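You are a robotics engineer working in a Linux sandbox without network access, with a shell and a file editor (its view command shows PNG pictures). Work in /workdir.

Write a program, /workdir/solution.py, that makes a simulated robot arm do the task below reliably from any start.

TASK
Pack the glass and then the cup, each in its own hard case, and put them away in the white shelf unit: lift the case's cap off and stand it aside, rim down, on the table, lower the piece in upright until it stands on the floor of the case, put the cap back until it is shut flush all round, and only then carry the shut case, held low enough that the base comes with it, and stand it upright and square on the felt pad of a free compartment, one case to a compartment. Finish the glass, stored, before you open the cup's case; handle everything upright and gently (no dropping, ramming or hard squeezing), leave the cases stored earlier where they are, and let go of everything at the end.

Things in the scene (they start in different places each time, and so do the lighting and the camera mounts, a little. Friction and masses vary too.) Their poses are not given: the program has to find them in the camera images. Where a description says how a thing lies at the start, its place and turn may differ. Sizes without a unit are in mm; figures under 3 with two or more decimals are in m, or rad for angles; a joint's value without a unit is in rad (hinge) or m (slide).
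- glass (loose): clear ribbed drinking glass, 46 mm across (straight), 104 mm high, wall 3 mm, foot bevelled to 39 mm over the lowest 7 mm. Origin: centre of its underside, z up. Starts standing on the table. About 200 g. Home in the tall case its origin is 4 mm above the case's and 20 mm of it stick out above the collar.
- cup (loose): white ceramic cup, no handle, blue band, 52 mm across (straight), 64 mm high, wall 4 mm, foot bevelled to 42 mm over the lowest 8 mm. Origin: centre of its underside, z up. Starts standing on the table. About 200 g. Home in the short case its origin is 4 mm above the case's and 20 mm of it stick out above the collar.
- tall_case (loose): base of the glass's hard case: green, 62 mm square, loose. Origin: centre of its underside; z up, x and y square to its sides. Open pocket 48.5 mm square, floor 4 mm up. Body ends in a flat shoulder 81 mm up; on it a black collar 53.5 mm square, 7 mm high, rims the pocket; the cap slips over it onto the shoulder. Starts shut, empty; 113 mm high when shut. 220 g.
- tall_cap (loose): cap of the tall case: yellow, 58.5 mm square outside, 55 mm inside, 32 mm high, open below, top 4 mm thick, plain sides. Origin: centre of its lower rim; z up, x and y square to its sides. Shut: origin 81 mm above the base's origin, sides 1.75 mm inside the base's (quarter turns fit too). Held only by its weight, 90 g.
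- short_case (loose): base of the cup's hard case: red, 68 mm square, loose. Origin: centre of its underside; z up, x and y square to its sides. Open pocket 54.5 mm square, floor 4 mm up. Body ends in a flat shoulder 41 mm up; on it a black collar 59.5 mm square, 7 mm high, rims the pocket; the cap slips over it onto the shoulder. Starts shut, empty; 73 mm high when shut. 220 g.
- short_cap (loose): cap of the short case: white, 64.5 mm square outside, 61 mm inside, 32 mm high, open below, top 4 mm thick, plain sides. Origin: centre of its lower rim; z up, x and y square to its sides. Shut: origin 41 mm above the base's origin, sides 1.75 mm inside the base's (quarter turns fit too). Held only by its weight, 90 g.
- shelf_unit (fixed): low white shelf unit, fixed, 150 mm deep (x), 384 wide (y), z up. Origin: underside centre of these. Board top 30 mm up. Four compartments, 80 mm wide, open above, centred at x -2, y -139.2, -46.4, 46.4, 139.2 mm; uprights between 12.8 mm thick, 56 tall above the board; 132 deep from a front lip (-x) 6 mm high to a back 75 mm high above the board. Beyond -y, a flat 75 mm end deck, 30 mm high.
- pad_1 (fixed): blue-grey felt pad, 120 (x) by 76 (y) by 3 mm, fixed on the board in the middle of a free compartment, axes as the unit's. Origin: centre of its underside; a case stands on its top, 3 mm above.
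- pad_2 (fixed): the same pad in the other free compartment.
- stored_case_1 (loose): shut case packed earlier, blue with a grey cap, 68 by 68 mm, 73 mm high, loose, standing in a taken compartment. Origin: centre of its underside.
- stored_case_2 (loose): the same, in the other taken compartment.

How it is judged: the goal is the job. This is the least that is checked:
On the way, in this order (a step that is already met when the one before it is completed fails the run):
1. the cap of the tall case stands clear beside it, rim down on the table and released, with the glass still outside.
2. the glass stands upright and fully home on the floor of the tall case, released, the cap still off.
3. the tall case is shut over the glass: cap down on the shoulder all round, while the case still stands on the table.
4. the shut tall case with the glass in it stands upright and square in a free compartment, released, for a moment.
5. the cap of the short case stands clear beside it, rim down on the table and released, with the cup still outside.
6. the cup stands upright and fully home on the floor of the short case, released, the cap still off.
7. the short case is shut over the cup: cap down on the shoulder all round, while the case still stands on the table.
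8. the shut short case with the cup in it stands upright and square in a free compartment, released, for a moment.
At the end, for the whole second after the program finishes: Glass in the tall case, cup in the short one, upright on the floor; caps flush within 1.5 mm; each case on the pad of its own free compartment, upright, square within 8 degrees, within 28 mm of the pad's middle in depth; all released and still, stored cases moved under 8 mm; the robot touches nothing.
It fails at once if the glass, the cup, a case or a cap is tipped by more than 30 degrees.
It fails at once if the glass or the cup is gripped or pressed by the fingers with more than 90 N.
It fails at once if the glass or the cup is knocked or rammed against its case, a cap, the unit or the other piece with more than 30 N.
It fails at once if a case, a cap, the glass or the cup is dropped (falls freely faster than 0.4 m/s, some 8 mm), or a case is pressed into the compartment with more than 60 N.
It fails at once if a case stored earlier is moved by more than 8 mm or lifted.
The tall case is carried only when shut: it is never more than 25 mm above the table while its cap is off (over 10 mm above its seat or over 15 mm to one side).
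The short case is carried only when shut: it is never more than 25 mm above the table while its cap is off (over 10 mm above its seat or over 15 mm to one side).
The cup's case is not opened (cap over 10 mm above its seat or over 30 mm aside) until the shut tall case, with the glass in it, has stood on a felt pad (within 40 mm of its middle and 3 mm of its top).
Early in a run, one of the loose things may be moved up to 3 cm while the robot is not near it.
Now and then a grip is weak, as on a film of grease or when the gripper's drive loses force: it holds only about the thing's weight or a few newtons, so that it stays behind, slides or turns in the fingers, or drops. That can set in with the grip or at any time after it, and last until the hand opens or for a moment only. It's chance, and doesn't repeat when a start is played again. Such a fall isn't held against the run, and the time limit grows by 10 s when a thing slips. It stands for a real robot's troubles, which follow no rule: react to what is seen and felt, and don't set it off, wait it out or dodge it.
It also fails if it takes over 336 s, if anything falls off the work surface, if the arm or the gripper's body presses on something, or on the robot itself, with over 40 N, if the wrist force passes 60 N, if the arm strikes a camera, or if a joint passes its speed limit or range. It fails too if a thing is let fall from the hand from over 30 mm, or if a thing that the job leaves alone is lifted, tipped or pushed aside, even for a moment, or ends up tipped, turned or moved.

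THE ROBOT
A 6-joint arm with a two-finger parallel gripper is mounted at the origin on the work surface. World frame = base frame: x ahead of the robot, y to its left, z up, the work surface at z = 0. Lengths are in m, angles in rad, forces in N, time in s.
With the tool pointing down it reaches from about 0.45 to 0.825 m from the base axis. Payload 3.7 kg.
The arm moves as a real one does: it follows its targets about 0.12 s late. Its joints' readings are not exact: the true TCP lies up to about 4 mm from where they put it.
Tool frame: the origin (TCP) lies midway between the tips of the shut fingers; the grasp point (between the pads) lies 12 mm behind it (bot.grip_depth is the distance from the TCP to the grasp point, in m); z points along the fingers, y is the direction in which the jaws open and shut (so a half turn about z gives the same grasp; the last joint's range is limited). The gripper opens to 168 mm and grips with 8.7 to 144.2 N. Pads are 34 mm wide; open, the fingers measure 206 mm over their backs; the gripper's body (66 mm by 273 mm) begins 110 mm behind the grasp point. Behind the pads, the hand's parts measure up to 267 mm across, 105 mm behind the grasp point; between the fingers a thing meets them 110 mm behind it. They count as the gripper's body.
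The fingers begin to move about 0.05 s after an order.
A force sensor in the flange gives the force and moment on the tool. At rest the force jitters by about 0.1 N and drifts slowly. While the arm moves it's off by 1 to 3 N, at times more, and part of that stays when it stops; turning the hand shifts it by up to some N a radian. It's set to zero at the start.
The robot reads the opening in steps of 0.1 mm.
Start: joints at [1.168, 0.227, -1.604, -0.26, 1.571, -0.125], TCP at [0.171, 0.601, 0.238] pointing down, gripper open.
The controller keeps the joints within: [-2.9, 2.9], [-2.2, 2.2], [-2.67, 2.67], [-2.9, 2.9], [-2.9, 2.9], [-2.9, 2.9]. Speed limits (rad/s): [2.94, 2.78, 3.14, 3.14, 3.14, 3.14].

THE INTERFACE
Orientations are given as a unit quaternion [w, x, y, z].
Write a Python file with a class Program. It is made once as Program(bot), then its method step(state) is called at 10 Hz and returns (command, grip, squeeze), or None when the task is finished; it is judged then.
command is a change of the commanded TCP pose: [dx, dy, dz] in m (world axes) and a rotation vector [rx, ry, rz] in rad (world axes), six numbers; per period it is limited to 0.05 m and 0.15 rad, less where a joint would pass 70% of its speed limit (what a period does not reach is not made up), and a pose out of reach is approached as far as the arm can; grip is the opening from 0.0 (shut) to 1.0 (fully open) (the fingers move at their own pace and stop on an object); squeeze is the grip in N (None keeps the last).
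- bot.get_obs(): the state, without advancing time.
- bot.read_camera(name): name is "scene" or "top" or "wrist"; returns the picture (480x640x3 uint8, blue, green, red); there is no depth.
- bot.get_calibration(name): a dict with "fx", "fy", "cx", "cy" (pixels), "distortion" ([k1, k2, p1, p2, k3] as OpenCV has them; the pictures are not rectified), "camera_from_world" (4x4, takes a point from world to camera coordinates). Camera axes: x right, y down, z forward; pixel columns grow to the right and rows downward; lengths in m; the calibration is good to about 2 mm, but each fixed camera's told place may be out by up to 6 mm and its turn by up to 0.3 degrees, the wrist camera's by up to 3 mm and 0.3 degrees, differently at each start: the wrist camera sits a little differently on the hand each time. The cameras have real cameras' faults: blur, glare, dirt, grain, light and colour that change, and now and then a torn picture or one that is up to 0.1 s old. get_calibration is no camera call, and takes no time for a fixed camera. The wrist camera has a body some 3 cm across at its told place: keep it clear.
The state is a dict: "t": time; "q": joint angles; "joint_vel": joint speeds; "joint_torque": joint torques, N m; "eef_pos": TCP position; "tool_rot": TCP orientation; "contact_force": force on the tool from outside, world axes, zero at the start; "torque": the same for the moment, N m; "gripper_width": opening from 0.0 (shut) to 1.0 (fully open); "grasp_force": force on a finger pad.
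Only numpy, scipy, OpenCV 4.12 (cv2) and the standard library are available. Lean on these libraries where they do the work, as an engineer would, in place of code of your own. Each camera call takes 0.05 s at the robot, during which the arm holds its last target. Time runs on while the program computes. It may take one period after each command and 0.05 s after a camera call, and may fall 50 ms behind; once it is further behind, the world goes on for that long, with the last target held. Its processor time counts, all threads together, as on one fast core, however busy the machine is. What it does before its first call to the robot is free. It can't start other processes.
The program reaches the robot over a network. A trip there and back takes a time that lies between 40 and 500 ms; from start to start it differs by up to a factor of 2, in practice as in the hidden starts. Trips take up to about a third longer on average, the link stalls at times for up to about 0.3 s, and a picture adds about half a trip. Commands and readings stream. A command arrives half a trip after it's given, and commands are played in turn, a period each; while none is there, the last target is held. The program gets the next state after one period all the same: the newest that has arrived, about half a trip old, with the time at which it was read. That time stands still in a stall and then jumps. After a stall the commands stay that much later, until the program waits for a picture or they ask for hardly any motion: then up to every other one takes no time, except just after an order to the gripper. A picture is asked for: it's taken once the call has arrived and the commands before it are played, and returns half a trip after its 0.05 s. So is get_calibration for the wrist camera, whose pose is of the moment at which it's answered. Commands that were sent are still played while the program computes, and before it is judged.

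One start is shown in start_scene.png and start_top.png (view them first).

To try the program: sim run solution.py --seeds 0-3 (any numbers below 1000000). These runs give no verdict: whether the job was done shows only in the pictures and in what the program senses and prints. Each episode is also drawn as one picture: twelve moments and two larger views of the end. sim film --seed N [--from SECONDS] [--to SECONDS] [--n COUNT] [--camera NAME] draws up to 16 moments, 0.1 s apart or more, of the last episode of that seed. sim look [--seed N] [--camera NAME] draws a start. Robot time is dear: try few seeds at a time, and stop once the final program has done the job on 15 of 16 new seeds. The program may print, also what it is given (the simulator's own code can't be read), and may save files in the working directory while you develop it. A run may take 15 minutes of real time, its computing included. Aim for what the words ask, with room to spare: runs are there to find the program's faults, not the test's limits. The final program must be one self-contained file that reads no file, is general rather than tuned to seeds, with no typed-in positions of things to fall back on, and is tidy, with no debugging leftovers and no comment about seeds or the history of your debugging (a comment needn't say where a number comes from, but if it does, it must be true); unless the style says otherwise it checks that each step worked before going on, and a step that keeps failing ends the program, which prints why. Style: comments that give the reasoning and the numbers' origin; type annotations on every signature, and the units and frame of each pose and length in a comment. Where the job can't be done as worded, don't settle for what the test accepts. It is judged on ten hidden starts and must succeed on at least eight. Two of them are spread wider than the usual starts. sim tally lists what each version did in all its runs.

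View /workdir/start_scene.png

View /workdir/start_top.png

```bash
cd /workdir; ls -la; sim --help; sim run --help; sim film --help; sim look --help; nproc; python3 -V; python3 -c "import numpy, scipy, cv2; print(numpy.__version__, scipy.__version__, cv2.__version__)"
```

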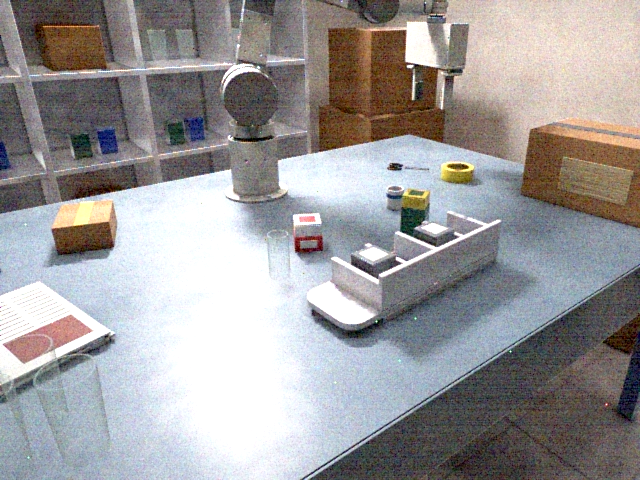

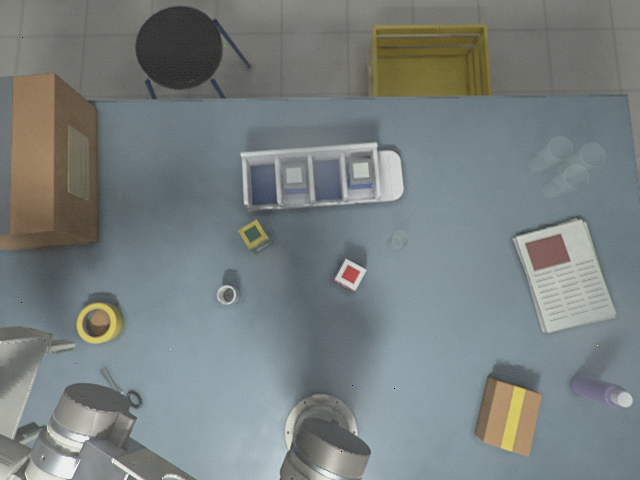

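```text
total 1024
drwxr-xr-x  3 agent agent   4096 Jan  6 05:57 .
drwxr-xr-x 23 root  root    4096 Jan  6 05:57 ..
drwxr-xr-x  2 agent agent   4096 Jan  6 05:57 pics
-rw-r--r--  1 agent agent 592137 Jan  1  1970 start_scene.png
-rw-r--r--  1 agent agent 440636 Jan  1  1970 start_top.png
usage: sim [-h] {run,look,film,tally} ...

positional arguments:
  {run,look,film,tally}

options:
  -h, --help            show this help message and exit
usage: sim run [-h] [--seeds SEEDS] [--film] program

positional arguments:
  program

options:
  -h, --help     show this help message and exit
  --seeds SEEDS
  --film
usage: sim film [-h] [--seed SEED] [--from START] [--to STOP] [--n N]
                [--camera CAMERA]

options:
  -h, --help       show this help message and exit
  --seed SEED
  --from START
  --to STOP
  --n N
  --camera CAMERA
usage: sim look [-h] [--seed SEED] [--camera CAMERA]

options:
  -h, --help       show this help message and exit
  --seed SEED
  --camera CAMERA
4
Python 3.13.15
2.3.5 1.16.1 4.12.0
```

```bash
cd /workdir; ls pics; for s in 0 1 2 3 4 5; do sim look --seed $s --camera top; done; sim look --seed 0 --camera wrist; sim look --seed 0 --camera scene; ls pics; sim tally
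```

```text
picture: /workdir/pics/look_1.png
picture: /workdir/pics/look_2.png
picture: /workdir/pics/look_3.png
picture: /workdir/pics/look_4.png
picture: /workdir/pics/look_5.png
picture: /workdir/pics/look_6.png
picture: /workdir/pics/look_7.png
picture: /workdir/pics/look_8.png
look_1.png
look_2.png
look_3.png
look_4.png
look_5.png
look_6.png
look_7.png
look_8.png
no runs yet
```

```bash
cd /workdir; python3 -c "
import cv2,numpy as np
im=[cv2.imread(f'pics/look_{i}.png') for i in range(1,9)]
print([i.shape for i in im])
cv2.imwrite('m.png',np.vstack([np.hstack(im[0:2]),np.hstack(im[2:4]),np.hstack(im[4:6]),np.hstack(im[6:8])]))"
```

View /workdir/m.png

```text
[(480, 640, 3), (480, 640, 3), (480, 640, 3), (480, 640, 3), (480, 640, 3), (480, 640, 3), (480, 640, 3), (480, 640, 3)]
```

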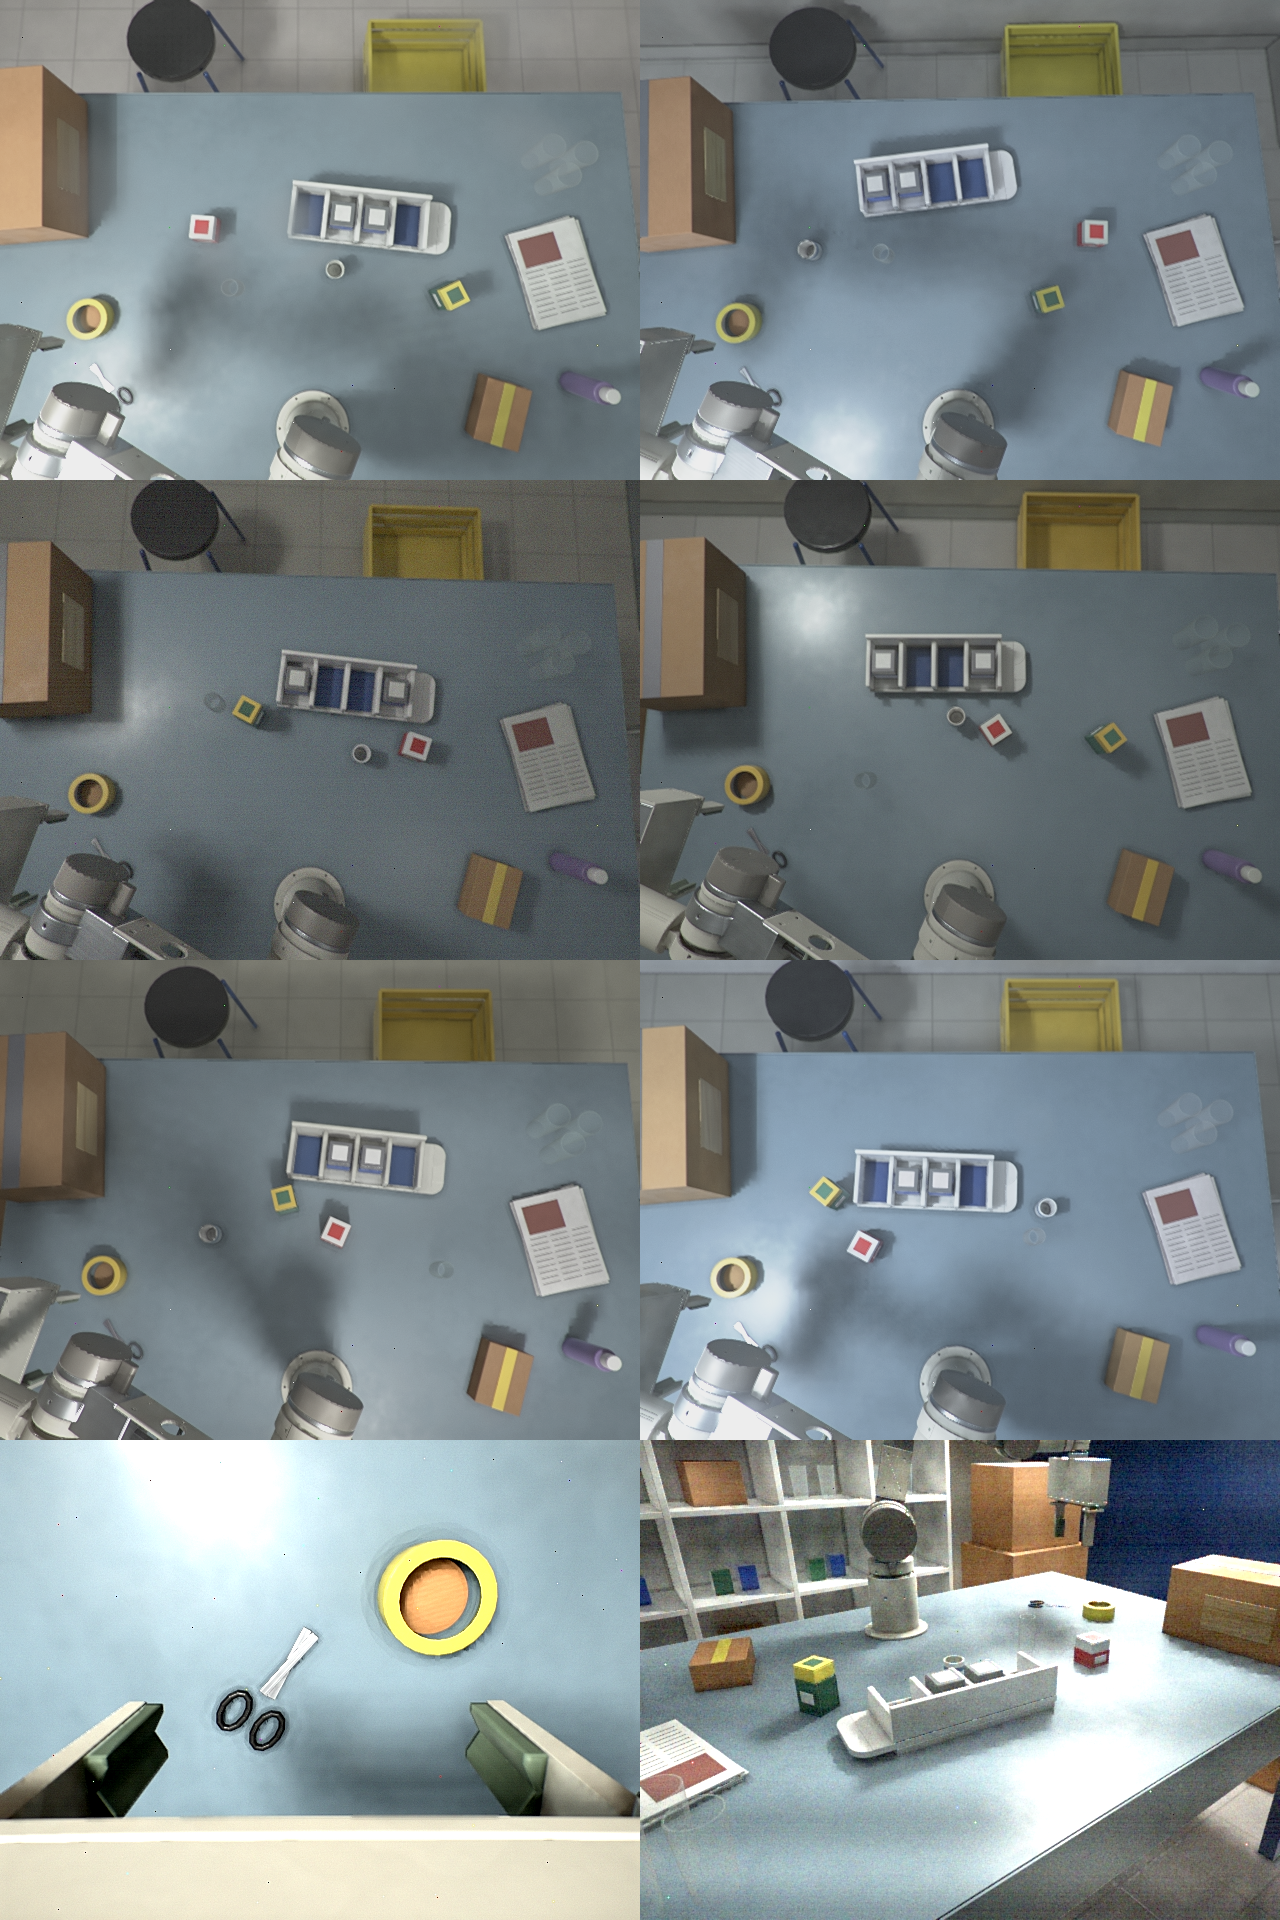

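```bash
cd /workdir; mkdir -p d; cat > ex1.py <<'E'
import numpy as np, cv2, pickle, time
from scipy.spatial.transform import Rotation as R
np.set_printoptions(precision=4,suppress=True,linewidth=150)
class Program:
    def __init__(s,bot):
        s.bot=bot; s.g=s.run(); s.n=0; s.log=[]; s.pics=[]
        print([a for a in dir(bot) if not a.startswith('_')], bot.grip_depth)
    def step(s,st):
        s.st=st; s.log.append(dict(st))
        try: return next(s.g)
        except StopIteration:
            pickle.dump((s.log,s.pics),open('d/ex1.pkl','wb')); return None
    def pic(s,name):
        t0=s.bot.get_obs()['t']
        im=s.bot.read_camera(name); t1=s.bot.get_obs()['t']; c=s.bot.get_calibration(name); o=s.bot.get_obs()
        print(name,t0,t1,o['t'])
        s.pics.append((name,im,c,o)); cv2.imwrite(f'd/e{len(s.pics)}.png',im)
        q=o['tool_rot']; T=np.eye(4); T[:3,:3]=R.from_quat(q,scalar_first=True).as_matrix(); T[:3,3]=o['eef_pos']
        if name=='wrist': print(np.linalg.inv(np.array(c['camera_from_world'])@T))
        return c
    def move(s,p,yaw,n,grip=1):
        Rt=R.from_euler('z',yaw)*R.from_euler('x',np.pi)
        p0=s.p.copy(); rv=(Rt*s.R.inv()).as_rotvec(); last=0
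        for i in range(1,n+1):
            u=i/n; u=u*u*(3-2*u)
            yield np.r_[(np.array(p)-p0)*(u-last),rv*(u-last)],grip,None
            last=u
        s.p=np.array(p,float); s.R=Rt
        for i in range(10): yield np.zeros(6),grip,None
        print('at',s.st['t'],s.st['eef_pos']-p,s.st['q'],s.st['contact_force'],s.st['torque'],s.st['gripper_width'])
    def run(s):
        print(s.st)
        s.p=np.array(s.st['eef_pos']); s.R=R.from_quat(s.st['tool_rot'],scalar_first=True)
        print(s.R.as_matrix())
        for n in ('top','scene','wrist'):
            c=s.pic(n); print(c); print(np.linalg.inv(c['camera_from_world']))
        for p,yaw in (([.5,.3,.25],np.pi),([.55,.0,.25],np.pi),([.55,-.3,.25],np.pi),([.75,-.1,.25],np.pi),([.55,-.3,.16],np.pi)):
            yield from s.move(p,yaw,30)
            s.pic('wrist'); s.pic('scene'); s.pic('top')
        for g in (.6,.4,.3,0):
            yield from s.move(p,yaw,3,g); s.pic('wrist'); s.pic('scene')
E
cat > ex0.py <<'E'
from scipy.spatial.transform import Rotation as R
import numpy as np
np.set_printoptions(precision=4,suppress=True,linewidth=150)
class Program:
    def __init__(s,bot): s.bot=bot
    def step(s,st):
        print(st); print(R.from_quat(st['tool_rot'],scalar_first=True).as_matrix())
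        for n in ('top','scene','wrist'):
            c=s.bot.get_calibration(n); print(c); print(np.linalg.inv(c['camera_from_world']))
E
time sim run ex0.py --seeds 0
```

```text
seed 0: ran (1.35 s)
  peaks (forces smoothed over 0.04 s; joint_speed as a share of its limit): {'wrist_N': 0.03, 'joint_speed': 0.0}
  printed:
    {'t': 0.0, 'q': array([ 1.1679,  0.2272, -1.6049, -0.2595,  1.5708, -0.1251]), 'joint_vel': array([ 0.0017, -0.0011, -0.0037, -0.0016, -0.0033, -0.0004]), 'joint_torque': array([  0.0082, -44.7152,  33.6607,  -8.7965,  -0.0096,   0.0038]), 'eef_pos': array([0.1712, 0.6006, 0.2376]), 'tool_rot': array([ 0.0005,  0.7982,  0.6024, -0.0008]), 'contact_force': array([0., 0., 0.]), 'torque': array([-0.0001, -0.0012,  0.0007]), 'grasp_force': 0.0, 'gripper_width': 1.0003154386382576}
    [[ 0.2742  0.9617 -0.0007]
     [ 0.9617 -0.2742 -0.0017]
     [-0.0018 -0.0002 -1.    ]]
    {'fx': 415.0733333333333, 'fy': 415.0733333333333, 'cx': 319.5, 'cy': 239.5, 'distortion': array([-0.,  0.,  0.,  0.,  0.]), 'camera_from_world': array([[-0.0073, -1.    ,  0.0019, -0.0167],
           [-0.9914,  0.007 , -0.1308,  0.523 ],
           [ 0.1308, -0.0028, -0.9914,  1.1492],
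           [ 0.    ,  0.    ,  0.    ,  1.    ]])}
    [[-0.0073 -0.9914  0.1308  0.3681]
     [-1.      0.007  -0.0028 -0.0171]
     [ 0.0019 -0.1308 -0.9914  1.2077]
     [ 0.      0.      0.      1.    ]]
    {'fx': 489.2, 'fy': 489.2, 'cx': 350.7, 'cy': 223.2, 'distortion': array([0.0271, 0.    , 0.    , 0.    , 0.    ]), 'camera_from_world': array([[ 0.6102,  0.7922,  0.0034, -0.3048],
           [ 0.3209, -0.2432, -0.9154, -0.0973],
           [-0.7243,  0.5597, -0.4026,  1.5738],
           [ 0.    ,  0.    ,  0.    ,  1.    ]])}
    [[ 0.6102  0.3209 -0.7243  1.3572]
     [ 0.7922 -0.2432  0.5597 -0.6629]
     [ 0.0034 -0.9154 -0.4026  0.5457]
     [ 0.      0.      0.      1.    ]]
    {'fx': 422.9333333333333, 'fy': 422.9333333333333, 'cx': 319.09999999999997, 'cy': 233.36666666666667, 'distortion': array([0.0232, 0.    , 0.    , 0.    , 0.    ]), 'camera_from_world': array([[ 0.9614, -0.275 ,  0.002 , -0.0022],
           [-0.2652, -0.9253,  0.2711,  0.5665],
           [-0.0727, -0.2611, -0.9626,  0.6351],
           [ 0.    ,  0.    ,  0.    ,  1.    ]])}
    [[ 0.9614 -0.2652 -0.0727  0.1985]
     [-0.275  -0.9253 -0.2611  0.6894]
     [ 0.002   0.2711 -0.9626  0.4577]
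     [ 0.      0.      0.      1.    ]]
1 run

real	0m1.629s
user	0m0.029s
sys	0m0.013s
```

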